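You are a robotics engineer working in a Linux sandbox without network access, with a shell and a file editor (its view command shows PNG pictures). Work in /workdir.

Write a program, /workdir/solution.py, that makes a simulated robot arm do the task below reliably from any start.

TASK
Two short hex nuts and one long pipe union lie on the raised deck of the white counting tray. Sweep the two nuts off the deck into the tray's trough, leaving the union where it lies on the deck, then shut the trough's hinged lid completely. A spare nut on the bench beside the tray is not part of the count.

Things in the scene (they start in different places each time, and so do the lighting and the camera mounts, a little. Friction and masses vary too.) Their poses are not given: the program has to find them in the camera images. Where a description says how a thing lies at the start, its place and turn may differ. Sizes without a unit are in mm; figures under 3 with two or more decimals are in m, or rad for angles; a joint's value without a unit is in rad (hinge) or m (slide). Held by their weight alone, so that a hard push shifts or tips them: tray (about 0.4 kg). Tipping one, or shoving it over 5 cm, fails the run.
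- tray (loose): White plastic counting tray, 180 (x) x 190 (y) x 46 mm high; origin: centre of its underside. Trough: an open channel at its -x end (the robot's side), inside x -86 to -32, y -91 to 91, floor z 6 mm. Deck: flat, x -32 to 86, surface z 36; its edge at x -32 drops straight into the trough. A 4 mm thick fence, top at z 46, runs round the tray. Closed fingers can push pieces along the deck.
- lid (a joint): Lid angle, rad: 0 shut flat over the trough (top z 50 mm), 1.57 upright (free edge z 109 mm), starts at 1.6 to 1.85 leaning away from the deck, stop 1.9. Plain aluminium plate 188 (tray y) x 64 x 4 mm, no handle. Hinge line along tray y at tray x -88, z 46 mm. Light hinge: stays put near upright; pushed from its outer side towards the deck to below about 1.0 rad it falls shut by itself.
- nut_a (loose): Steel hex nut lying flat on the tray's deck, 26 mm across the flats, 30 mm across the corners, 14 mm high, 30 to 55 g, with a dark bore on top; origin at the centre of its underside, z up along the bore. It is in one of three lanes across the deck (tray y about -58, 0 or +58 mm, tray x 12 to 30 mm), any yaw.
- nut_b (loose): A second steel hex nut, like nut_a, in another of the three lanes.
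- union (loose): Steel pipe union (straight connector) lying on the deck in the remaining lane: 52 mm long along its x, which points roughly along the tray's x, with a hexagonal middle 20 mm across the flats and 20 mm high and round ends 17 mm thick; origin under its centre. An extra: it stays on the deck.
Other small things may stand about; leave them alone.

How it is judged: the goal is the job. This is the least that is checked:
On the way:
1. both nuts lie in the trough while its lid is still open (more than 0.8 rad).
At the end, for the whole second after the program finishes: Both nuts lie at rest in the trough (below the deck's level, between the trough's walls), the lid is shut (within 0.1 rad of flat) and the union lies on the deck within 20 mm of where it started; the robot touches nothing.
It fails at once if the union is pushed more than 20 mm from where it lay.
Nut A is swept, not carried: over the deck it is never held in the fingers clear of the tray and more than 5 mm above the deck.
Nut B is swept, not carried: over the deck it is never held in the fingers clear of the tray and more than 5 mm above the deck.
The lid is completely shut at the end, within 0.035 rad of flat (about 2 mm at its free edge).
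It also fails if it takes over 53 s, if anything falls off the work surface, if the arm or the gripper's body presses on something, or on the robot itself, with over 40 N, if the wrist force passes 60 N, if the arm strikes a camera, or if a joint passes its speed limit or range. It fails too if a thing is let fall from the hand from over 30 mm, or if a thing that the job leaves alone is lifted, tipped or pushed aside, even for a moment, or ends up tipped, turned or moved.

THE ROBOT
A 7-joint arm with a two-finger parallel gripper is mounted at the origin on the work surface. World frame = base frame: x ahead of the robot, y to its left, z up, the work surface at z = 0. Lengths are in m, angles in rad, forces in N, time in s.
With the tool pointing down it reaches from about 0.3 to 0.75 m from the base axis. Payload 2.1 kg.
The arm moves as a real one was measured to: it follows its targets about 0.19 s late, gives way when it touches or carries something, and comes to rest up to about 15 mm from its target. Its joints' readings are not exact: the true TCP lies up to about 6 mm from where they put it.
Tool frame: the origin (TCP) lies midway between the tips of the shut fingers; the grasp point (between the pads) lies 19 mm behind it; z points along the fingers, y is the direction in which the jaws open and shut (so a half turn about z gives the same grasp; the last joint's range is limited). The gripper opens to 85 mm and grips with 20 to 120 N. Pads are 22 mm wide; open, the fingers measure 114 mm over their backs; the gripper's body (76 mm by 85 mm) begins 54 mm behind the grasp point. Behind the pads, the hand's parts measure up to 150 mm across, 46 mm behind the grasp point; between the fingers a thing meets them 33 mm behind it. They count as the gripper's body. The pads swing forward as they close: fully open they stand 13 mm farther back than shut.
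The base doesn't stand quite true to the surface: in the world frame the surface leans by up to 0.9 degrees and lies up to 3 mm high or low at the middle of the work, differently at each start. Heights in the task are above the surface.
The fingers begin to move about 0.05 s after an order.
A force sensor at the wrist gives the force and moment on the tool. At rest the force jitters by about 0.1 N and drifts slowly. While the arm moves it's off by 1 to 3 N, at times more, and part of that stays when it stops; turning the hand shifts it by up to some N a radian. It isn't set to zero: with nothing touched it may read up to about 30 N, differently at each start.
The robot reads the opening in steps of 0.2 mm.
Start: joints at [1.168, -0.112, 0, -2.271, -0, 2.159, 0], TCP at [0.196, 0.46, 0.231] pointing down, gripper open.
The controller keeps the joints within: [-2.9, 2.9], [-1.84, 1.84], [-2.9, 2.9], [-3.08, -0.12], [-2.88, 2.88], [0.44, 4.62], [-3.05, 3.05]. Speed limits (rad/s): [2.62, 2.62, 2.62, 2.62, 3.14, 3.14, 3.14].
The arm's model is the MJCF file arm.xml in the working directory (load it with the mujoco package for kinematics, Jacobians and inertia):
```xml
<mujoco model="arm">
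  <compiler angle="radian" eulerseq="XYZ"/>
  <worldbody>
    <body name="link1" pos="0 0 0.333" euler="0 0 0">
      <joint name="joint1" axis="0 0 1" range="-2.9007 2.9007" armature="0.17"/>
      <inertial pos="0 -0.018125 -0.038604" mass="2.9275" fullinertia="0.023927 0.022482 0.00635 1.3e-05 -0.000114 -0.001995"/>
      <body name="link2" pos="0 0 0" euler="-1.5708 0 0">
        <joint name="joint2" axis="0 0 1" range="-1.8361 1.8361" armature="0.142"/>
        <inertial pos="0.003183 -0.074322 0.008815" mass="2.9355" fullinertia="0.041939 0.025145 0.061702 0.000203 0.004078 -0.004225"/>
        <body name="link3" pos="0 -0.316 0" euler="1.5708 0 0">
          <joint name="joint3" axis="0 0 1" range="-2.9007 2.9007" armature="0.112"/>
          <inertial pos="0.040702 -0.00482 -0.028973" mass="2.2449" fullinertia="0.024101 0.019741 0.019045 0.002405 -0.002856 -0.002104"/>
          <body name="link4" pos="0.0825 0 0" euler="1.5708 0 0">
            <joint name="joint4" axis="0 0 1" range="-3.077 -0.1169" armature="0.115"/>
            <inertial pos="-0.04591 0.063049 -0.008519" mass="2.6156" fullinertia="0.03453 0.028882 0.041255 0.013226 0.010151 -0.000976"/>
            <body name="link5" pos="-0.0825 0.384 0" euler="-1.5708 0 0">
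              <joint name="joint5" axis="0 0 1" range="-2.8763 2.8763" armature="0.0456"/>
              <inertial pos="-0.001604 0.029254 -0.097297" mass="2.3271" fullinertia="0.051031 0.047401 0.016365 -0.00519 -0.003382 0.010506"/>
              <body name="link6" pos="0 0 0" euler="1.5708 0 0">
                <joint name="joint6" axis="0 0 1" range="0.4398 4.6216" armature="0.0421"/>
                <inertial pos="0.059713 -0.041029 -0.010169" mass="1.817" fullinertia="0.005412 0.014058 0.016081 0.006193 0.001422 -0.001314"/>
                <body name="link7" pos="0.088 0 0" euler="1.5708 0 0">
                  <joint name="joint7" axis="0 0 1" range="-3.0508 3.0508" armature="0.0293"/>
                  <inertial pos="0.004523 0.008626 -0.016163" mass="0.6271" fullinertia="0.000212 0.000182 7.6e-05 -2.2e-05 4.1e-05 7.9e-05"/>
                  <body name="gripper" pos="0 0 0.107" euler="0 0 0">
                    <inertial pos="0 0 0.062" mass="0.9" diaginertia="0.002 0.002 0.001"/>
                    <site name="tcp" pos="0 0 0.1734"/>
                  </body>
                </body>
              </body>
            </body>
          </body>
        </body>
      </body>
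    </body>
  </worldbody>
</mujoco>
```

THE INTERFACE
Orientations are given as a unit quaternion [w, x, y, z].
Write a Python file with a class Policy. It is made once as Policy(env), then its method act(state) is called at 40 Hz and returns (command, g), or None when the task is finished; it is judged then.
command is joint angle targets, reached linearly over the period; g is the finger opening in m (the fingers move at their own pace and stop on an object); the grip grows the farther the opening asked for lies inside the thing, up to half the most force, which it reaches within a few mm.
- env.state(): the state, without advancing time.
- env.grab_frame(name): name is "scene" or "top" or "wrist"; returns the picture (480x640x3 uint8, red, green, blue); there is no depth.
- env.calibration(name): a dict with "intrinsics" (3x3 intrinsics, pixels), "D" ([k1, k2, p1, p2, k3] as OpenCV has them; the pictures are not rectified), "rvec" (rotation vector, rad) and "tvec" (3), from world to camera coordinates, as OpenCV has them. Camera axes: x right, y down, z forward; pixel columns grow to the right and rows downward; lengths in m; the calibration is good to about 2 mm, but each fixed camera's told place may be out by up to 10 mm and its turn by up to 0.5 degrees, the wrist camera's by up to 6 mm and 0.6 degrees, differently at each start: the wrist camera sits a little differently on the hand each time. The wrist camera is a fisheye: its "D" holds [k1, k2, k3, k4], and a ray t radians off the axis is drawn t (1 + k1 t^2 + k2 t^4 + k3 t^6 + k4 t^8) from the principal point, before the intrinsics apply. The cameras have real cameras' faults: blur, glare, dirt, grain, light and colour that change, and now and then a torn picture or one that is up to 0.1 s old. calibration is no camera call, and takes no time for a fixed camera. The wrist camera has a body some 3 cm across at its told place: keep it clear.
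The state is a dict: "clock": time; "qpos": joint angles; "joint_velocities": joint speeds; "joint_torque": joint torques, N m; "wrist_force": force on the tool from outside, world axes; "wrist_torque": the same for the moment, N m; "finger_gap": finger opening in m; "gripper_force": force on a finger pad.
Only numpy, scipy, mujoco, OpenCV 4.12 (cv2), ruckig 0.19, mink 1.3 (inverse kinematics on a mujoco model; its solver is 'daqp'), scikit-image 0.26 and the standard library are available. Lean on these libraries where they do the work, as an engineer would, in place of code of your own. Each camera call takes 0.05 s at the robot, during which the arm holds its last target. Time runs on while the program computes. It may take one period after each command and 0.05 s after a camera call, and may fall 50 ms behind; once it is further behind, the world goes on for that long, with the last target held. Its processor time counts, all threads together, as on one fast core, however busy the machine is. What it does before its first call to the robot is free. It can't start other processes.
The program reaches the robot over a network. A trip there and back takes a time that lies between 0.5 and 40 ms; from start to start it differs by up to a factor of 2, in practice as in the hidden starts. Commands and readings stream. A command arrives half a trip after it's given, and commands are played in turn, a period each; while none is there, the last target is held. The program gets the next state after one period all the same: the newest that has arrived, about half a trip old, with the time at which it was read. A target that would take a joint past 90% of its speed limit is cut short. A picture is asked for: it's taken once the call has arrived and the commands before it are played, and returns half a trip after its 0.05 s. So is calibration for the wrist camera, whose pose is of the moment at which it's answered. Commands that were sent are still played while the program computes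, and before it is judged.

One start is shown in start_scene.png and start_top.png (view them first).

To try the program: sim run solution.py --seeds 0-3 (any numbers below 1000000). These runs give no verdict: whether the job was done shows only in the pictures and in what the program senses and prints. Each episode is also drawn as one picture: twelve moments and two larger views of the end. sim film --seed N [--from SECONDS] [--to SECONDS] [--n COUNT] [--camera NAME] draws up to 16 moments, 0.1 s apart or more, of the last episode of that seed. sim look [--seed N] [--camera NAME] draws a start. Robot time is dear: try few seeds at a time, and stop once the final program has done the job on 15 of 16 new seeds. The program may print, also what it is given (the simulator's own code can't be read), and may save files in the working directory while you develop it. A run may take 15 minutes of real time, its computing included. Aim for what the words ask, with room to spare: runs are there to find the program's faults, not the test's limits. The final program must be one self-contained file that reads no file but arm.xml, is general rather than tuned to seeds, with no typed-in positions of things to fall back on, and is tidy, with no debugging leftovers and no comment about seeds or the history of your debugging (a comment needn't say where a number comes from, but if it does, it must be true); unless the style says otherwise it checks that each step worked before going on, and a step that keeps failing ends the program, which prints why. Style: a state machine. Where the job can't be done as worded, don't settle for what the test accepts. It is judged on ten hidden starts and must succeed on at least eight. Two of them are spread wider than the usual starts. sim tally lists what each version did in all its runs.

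View /workdir/start_scene.png

View /workdir/start_top.png

```bash
cd /workdir; ls -la; sim --help; nproc; python -V
```

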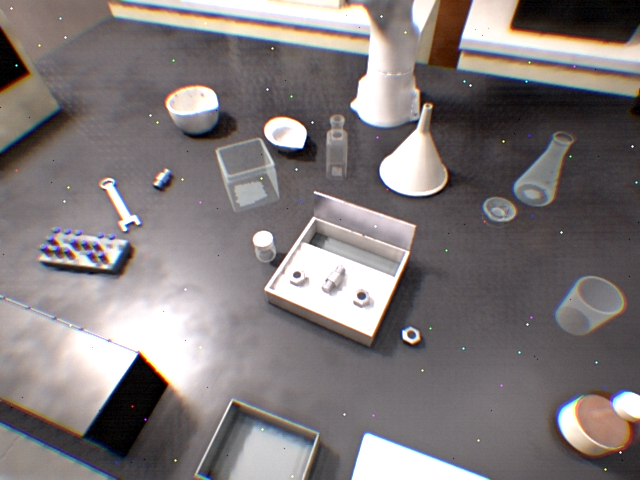

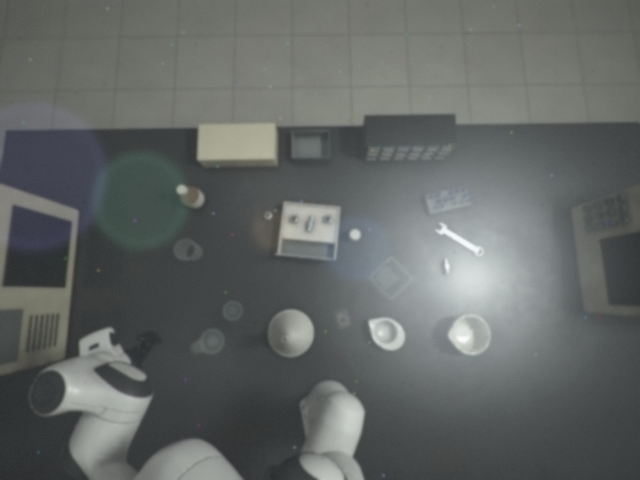

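```text
total 740
drwxr-xr-x  3 agent agent   4096 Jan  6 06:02 .
drwxr-xr-x 23 root  root    4096 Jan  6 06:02 ..
-rw-r--r--  1 agent agent   2518 Jan  1  1970 arm.xml
drwxr-xr-x  2 agent agent   4096 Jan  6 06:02 pics
-rw-r--r--  1 agent agent 416438 Jan  1  1970 start_scene.png
-rw-r--r--  1 agent agent 322308 Jan  1  1970 start_top.png
usage: sim [-h] {run,look,film,tally} ...

positional arguments:
  {run,look,film,tally}

options:
  -h, --help            show this help message and exit
4
Python 3.13.15
```

```bash
cd /workdir; for c in run look film tally; do sim $c --help; done; ls pics; sim tally
```

```text
usage: sim run [-h] [--seeds SEEDS] [--film] program

positional arguments:
  program

options:
  -h, --help     show this help message and exit
  --seeds SEEDS
  --film
usage: sim look [-h] [--seed SEED] [--camera CAMERA]

options:
  -h, --help       show this help message and exit
  --seed SEED
  --camera CAMERA
usage: sim film [-h] [--seed SEED] [--from START] [--to STOP] [--n N]
                [--camera CAMERA]

options:
  -h, --help       show this help message and exit
  --seed SEED
  --from START
  --to STOP
  --n N
  --camera CAMERA
usage: sim tally [-h] [program]

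positional arguments:
  program

options:
  -h, --help  show this help message and exit
no runs yet
```

```bash
cd /workdir; for s in 0 1 2 3 4 5; do sim look --seed $s; done; sim look --seed 0 --camera wrist; ls pics
```

```text
picture: /workdir/pics/look_1.png
picture: /workdir/pics/look_2.png
picture: /workdir/pics/look_3.png
picture: /workdir/pics/look_4.png
picture: /workdir/pics/look_5.png
picture: /workdir/pics/look_6.png
picture: /workdir/pics/look_7.png
look_1.png
look_2.png
look_3.png
look_4.png
look_5.png
look_6.png
look_7.png
```

```bash
cd /workdir; python -c "
import cv2,numpy as np
ims=[cv2.imread(f'pics/look_{i}.png') for i in range(1,8)]
print([i.shape for i in ims])
cv2.imwrite('pics/m.png',np.vstack([np.hstack(ims[:3]),np.hstack(ims[3:6])]))
"
```

View /workdir/pics/m.png

View /workdir/pics/look_7.png

```text
[(480, 640, 3), (480, 640, 3), (480, 640, 3), (480, 640, 3), (480, 640, 3), (480, 640, 3), (480, 640, 3)]
```

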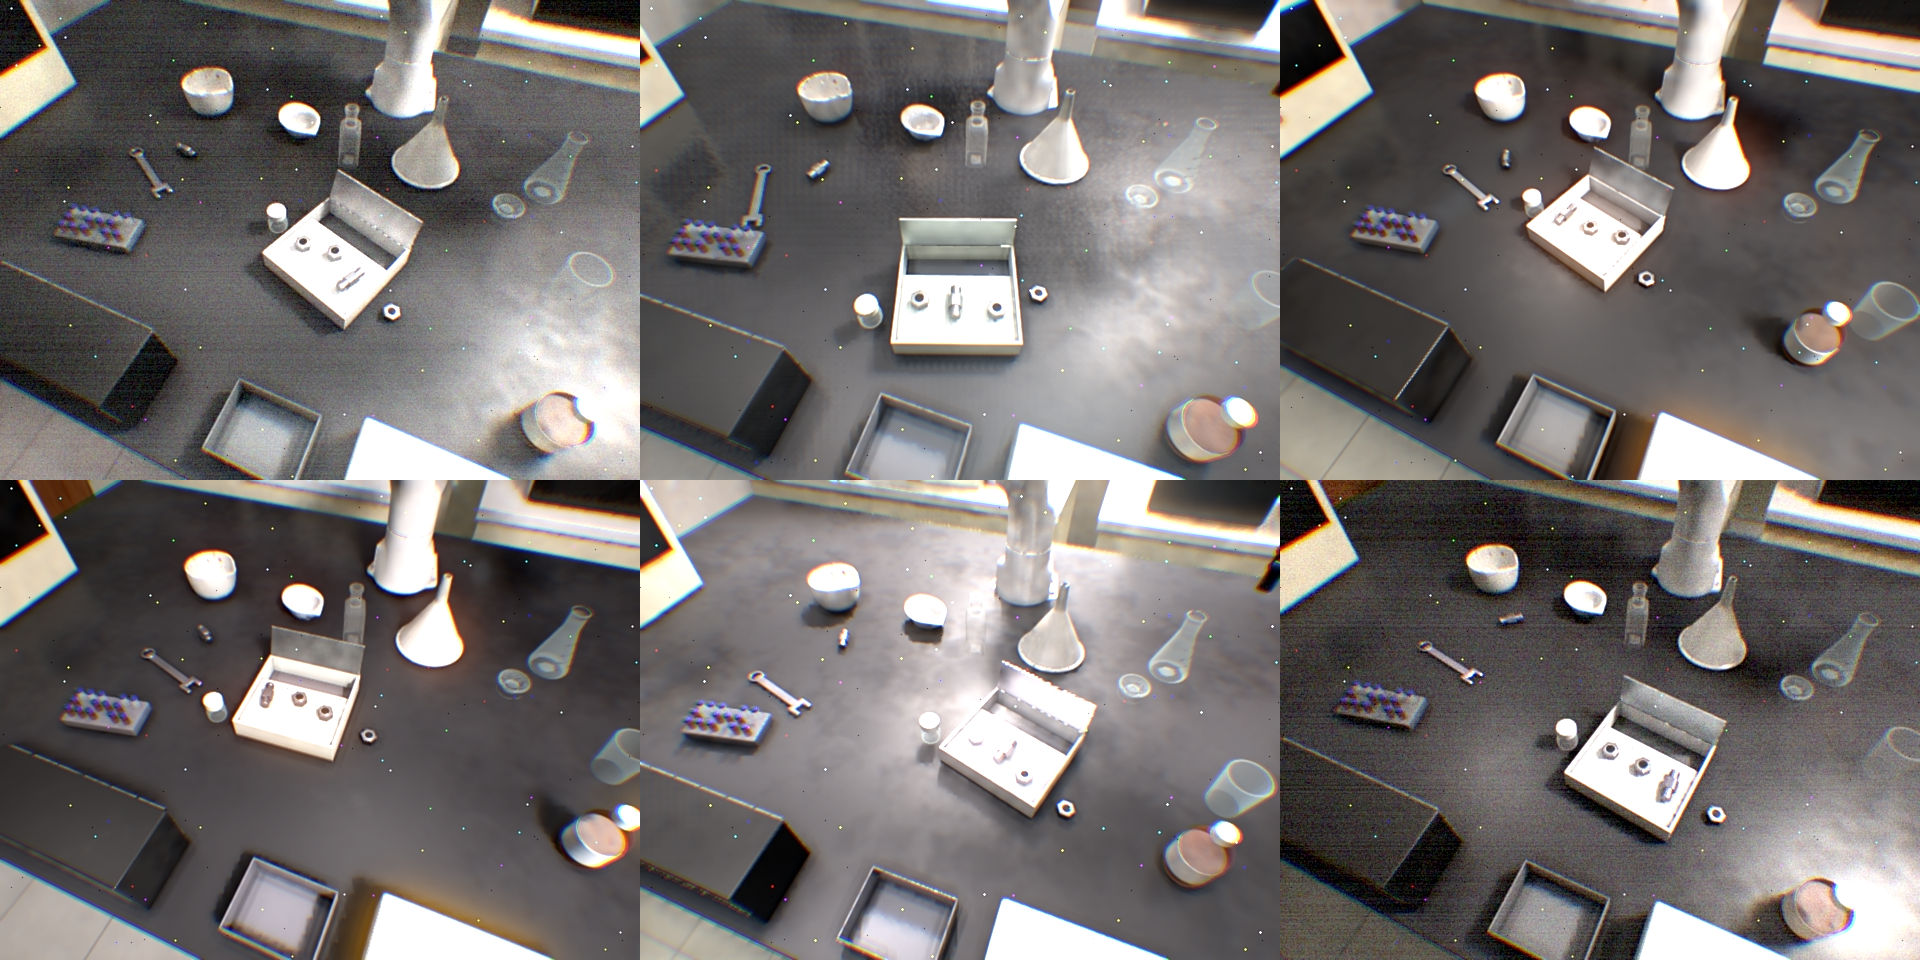

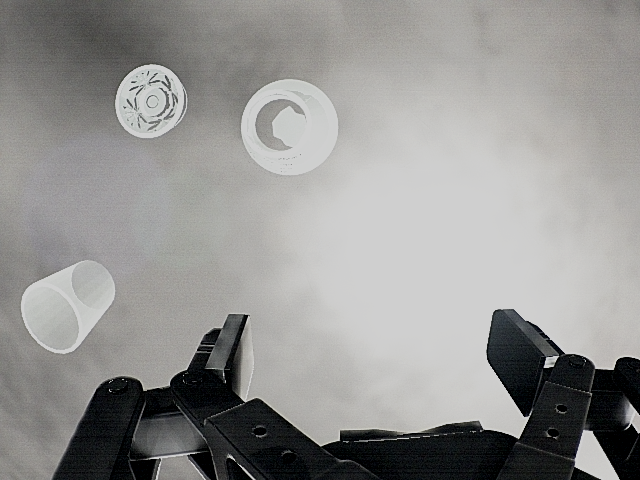

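```bash
mkdir -p /workdir/dev /workdir/data; cd /workdir; cat > dev/p0.py <<'E'
import numpy as np, cv2, pickle, mujoco, time
class Policy:
    def __init__(s, env):
        np.set_printoptions(precision=4,suppress=True)
        st=env.state(); print(st)
        m=mujoco.MjModel.from_xml_path('arm.xml'); d=mujoco.MjData(m); d.qpos[:]=st['qpos']; mujoco.mj_kinematics(m,d)
        p=d.site_xpos[0]; R=d.site_xmat[0].reshape(3,3); print(p,R)
        out={}
        for n in ['scene','top','wrist']:
            c=env.calibration(n); print(n,c)
            Rc=cv2.Rodrigues(np.array(c['rvec']))[0]; C=-Rc.T@np.array(c['tvec']); print('C',C,Rc.T)
            if n=='wrist': print('in tool',R.T@(C-p),R.T@Rc.T)
            out[n]=(c,env.grab_frame(n))
        pickle.dump(out,open('data/p0.pkl','wb'))
        print(env.state()['clock'])
    def act(s,st): return None
E
sim run dev/p0.py --seeds 0; ls data pics
```

```text
seed 0: ran (1.58 s, 0.08 s of it while the program computed)
  peaks (forces smoothed over 0.04 s; joint_speed as a share of its limit): {'wrist_N': 0.04, 'joint_speed': 0.0}
  printed:
    {'clock': 0.0, 'qpos': array([ 1.168 , -0.112 , -0.    , -2.2703, -0.    ,  2.1592,  0.    ]), 'joint_velocities': array([-0.001 , -0.0004, -0.0006,  0.0001,  0.0007,  0.0012,  0.0005]), 'joint_torque': array([ -0.0973, -26.7883,  -0.192 ,  22.6703,   0.6601,   2.3552,
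            -0.0354]), 'wrist_force': array([  9.1653,  17.8197, -29.8611]), 'wrist_torque': array([ 0.4199, -0.557 , -0.2051]), 'gripper_force': 0.0, 'finger_gap': 0.085461}
    [0.1961 0.4602 0.2318] [[ 0.3921  0.9199  0.0003]
     [ 0.9199 -0.3921  0.0008]
     [ 0.0009 -0.     -1.    ]]
    scene {'intrinsics': array([[391.58,   0.  , 319.92],
           [  0.  , 391.13, 238.51],
           [  0.  ,   0.  ,   1.  ]]), 'D': array([-0.0539,  0.0591, -0.0008,  0.0007, -0.0192]), 'rvec': array([ 1.4825,  2.2345, -0.7229]), 'tvec': array([ 0.2067, -0.3565,  1.0462])}
    C [0.9234 0.1472 0.6245] [[-0.3832  0.738  -0.5554]
     [ 0.9235  0.3178 -0.2149]
     [ 0.0179 -0.5953 -0.8033]]
    top {'intrinsics': array([[348.2933,   0.    , 329.1533],
           [  0.    , 348.2933, 239.02  ],
           [  0.    ,   0.    ,   1.    ]]), 'D': array([0., 0., 0., 0., 0.]), 'rvec': array([ 2.1062, -2.1291,  0.1981]), 'tvec': array([-0.0132,  0.5493,  1.099 ])}
    C [ 0.3288 -0.0247  1.1836] [[-0.0101 -0.9815  0.1913]
     [-0.9999  0.0113  0.0049]
     [-0.0069 -0.1912 -0.9815]]
    wrist {'intrinsics': array([[419.3,   0. , 319.5],
           [  0. , 419. , 239.5],
           [  0. ,   0. ,   1. ]]), 'D': array([-0.012,  0.   ,  0.   ,  0.   ]), 'rvec': array([-0.6142, -2.9995, -0.4064]), 'tvec': array([ 0.0161, -0.517 ,  0.2459])}
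    C [0.1853 0.3917 0.3745] [[-0.9196  0.379   0.1038]
     [ 0.393   0.8864  0.2449]
     [ 0.0008  0.2659 -0.964 ]]
    in tool [-0.0672  0.0169 -0.1428] [[ 0.001   0.9642  0.2651]
     [-1.      0.0012 -0.0005]
     [-0.0008 -0.265   0.9642]]
    0.275
1 run
data:
p0.pkl

pics:
look_1.png
look_2.png
look_3.png
look_4.png
look_5.png
look_6.png
look_7.png
m.png
```

```bash
cd /workdir; for s in 0 1 2 3 4 5 6 7 8 9 10 11; do sim look --seed $s --camera top >/dev/null; done; python -c "
import cv2,numpy as np
ims=[cv2.imread(f'pics/look_{i}.png')[110:370,160:480] for i in range(8,20)]
m=np.vstack([np.hstack(ims[i:i+4]) for i in (0,4,8)])
cv2.imwrite('pics/m.png',cv2.resize(m,None,fx=1.5,fy=1.5,interpolation=cv2.INTER_CUBIC))
"
```

View /workdir/pics/m.png

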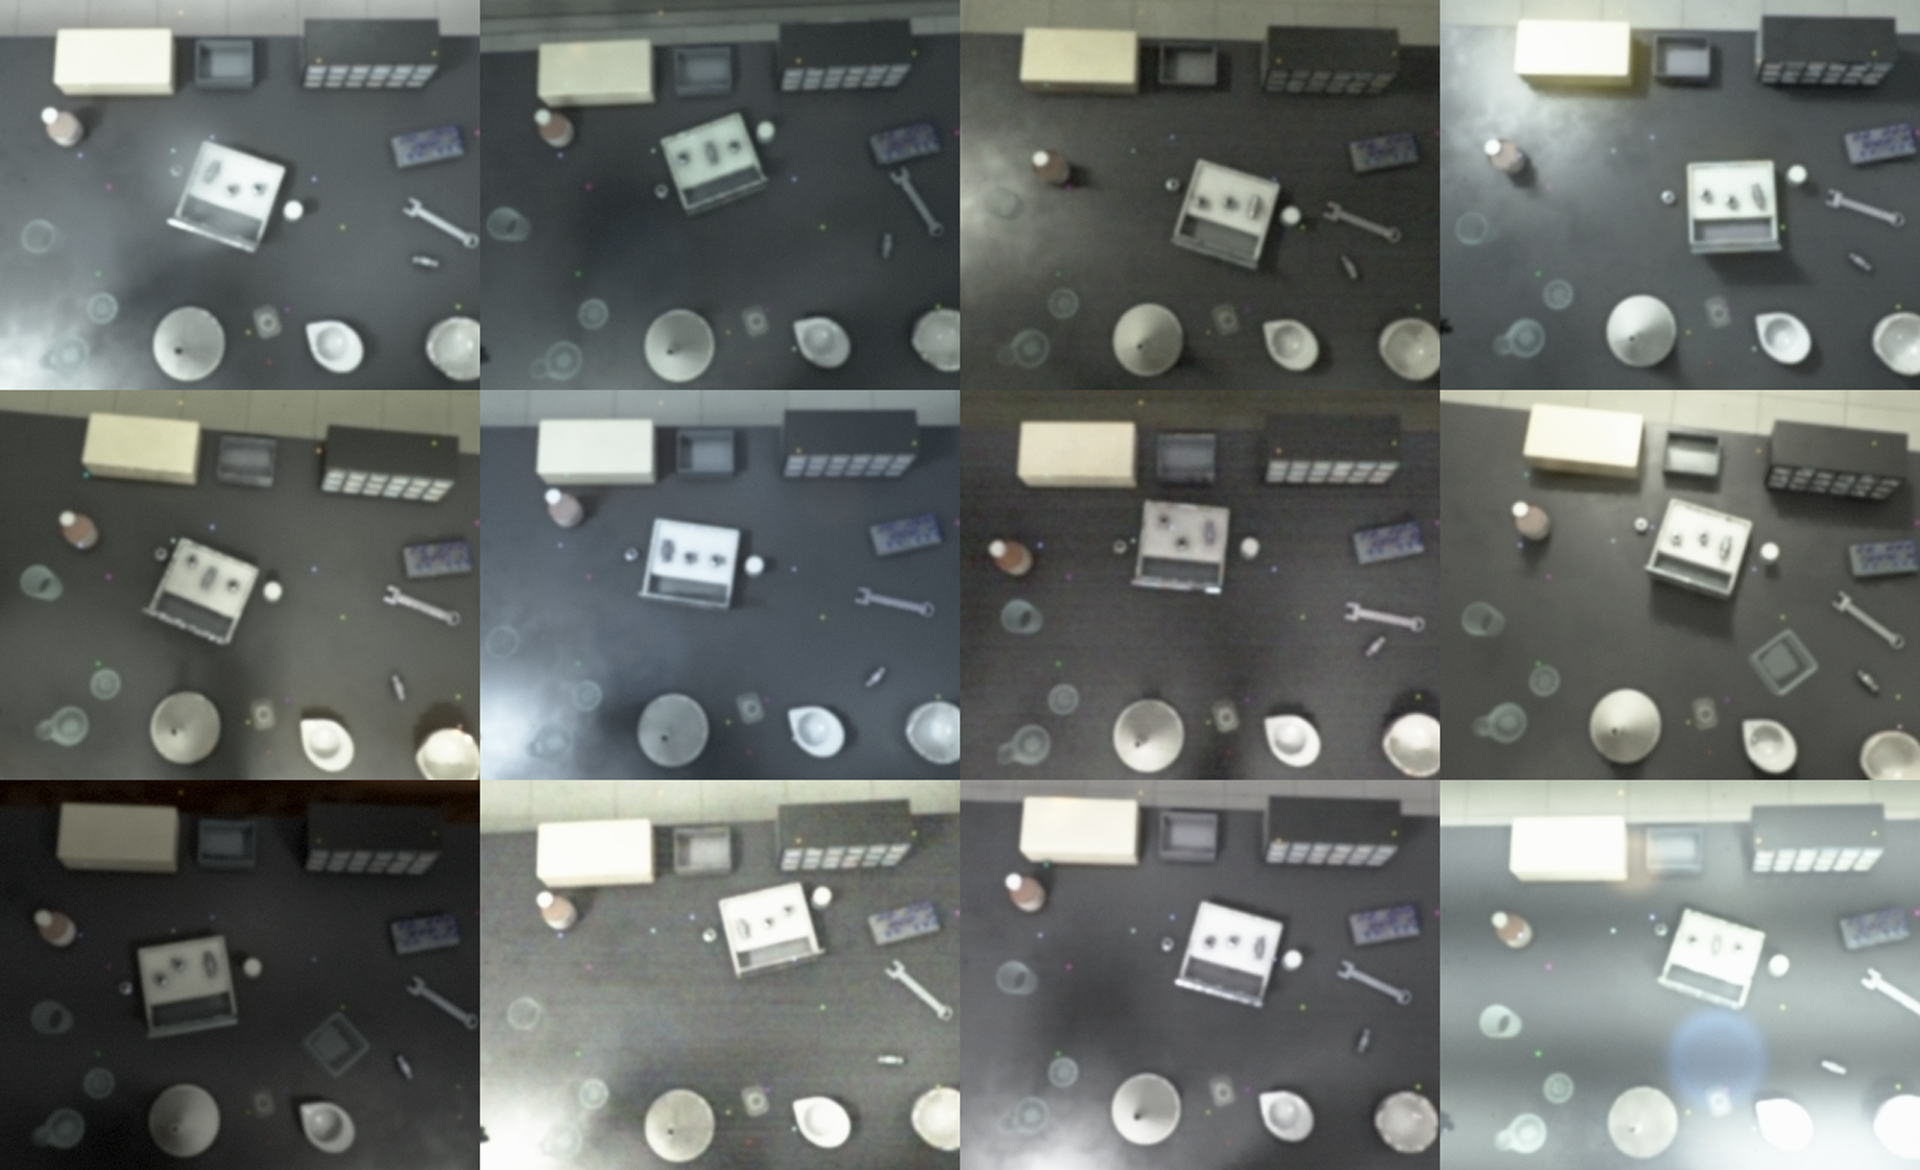

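```bash
cd /workdir; cat > dev/coarse.py <<'E'
import numpy as np, cv2, pickle, time
def ortho(img,c,z,xs,ys):
    X,Y=np.meshgrid(xs,ys,indexing='ij')
    P=np.stack([X,Y,np.full_like(X,z)],-1).reshape(-1,3)
    uv=cv2.projectPoints(P,c['rvec'],c['tvec'],c['intrinsics'],c['D'])[0].reshape(len(xs),len(ys),2).astype(np.float32)
    return cv2.remap(img,uv,None,cv2.INTER_LINEAR,borderMode=cv2.BORDER_REPLICATE)
def find(img,c):
    g=cv2.cvtColor(cv2.medianBlur(img,3),cv2.COLOR_RGB2GRAY).astype(np.float32)
    s=0.003; xs=np.arange(0.15,0.92,s); ys=np.arange(-0.55,0.55,s)
    o=ortho(g,c,0.042,xs,ys)
    o=np.log(o+10); o=o-cv2.GaussianBlur(o,(0,0),12)
    k=np.arange(-48,49)*s; U,V=np.meshgrid(k,k,indexing='ij')
    res=[]
    for yaw in np.radians(np.arange(-60,61,3)):
        x=U*np.cos(yaw)+V*np.sin(yaw); y=-U*np.sin(yaw)+V*np.cos(yaw)
        t=((abs(x)<.09)&(abs(y)<.095)).astype(np.float32)
        t[(x>-.084)&(x<-.032)&(abs(y)<.089)]=0.3
        for l in (-.058,0,.058): t[np.hypot(x-.021,y-l)<.014]=.5
        t=cv2.GaussianBlur(t,(0,0),1.2); t-=cv2.GaussianBlur(t,(0,0),12)
        r=cv2.matchTemplate(o,t,cv2.TM_CCOEFF_NORMED)
        res.append(r)
    res=np.array(res); a,i,j=np.unravel_index(res.argmax(),res.shape)
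    m=res.max(0); m[max(i-25,0):i+25,max(j-25,0):j+25]=0
    return xs[i+48],ys[j+48],-60+3*a,res.max(),m.max()
if __name__=='__main__':
    c=pickle.load(open('data/p0.pkl','rb'))['top'][0]
    for i in range(8,20):
        t=time.time(); print(np.round(find(cv2.imread(f'pics/look_{i}.png')[...,::-1],c),3),time.time()-t)
E
python dev/coarse.py
```

```text
[  0.558   0.032 -21.      0.602   0.393] 1.646378993988037
[ 0.624  0.029 18.     0.791  0.377] 0.529674768447876
[  0.513  -0.046 -18.      0.758   0.371] 0.5193417072296143
[ 0.531 -0.103  3.     0.74   0.386] 1.430100679397583
[  0.54    0.095 -24.      0.86    0.447] 0.20151782035827637
[ 0.6    0.08  -9.     0.802  0.395] 0.18308663368225098
[ 0.642  0.053 -6.     0.747  0.408] 0.19033074378967285
[  0.639  -0.031 -18.      0.716   0.407] 0.19214248657226562
[0.531 0.131 9.    0.726 0.381] 0.19118762016296387
[ 0.657 -0.097 12.     0.712  0.37 ] 0.18958187103271484
[  0.6    -0.055 -15.      0.715   0.407] 0.2216627597808838
[  0.588  -0.061 -18.      0.843   0.363] 0.20040273666381836
```

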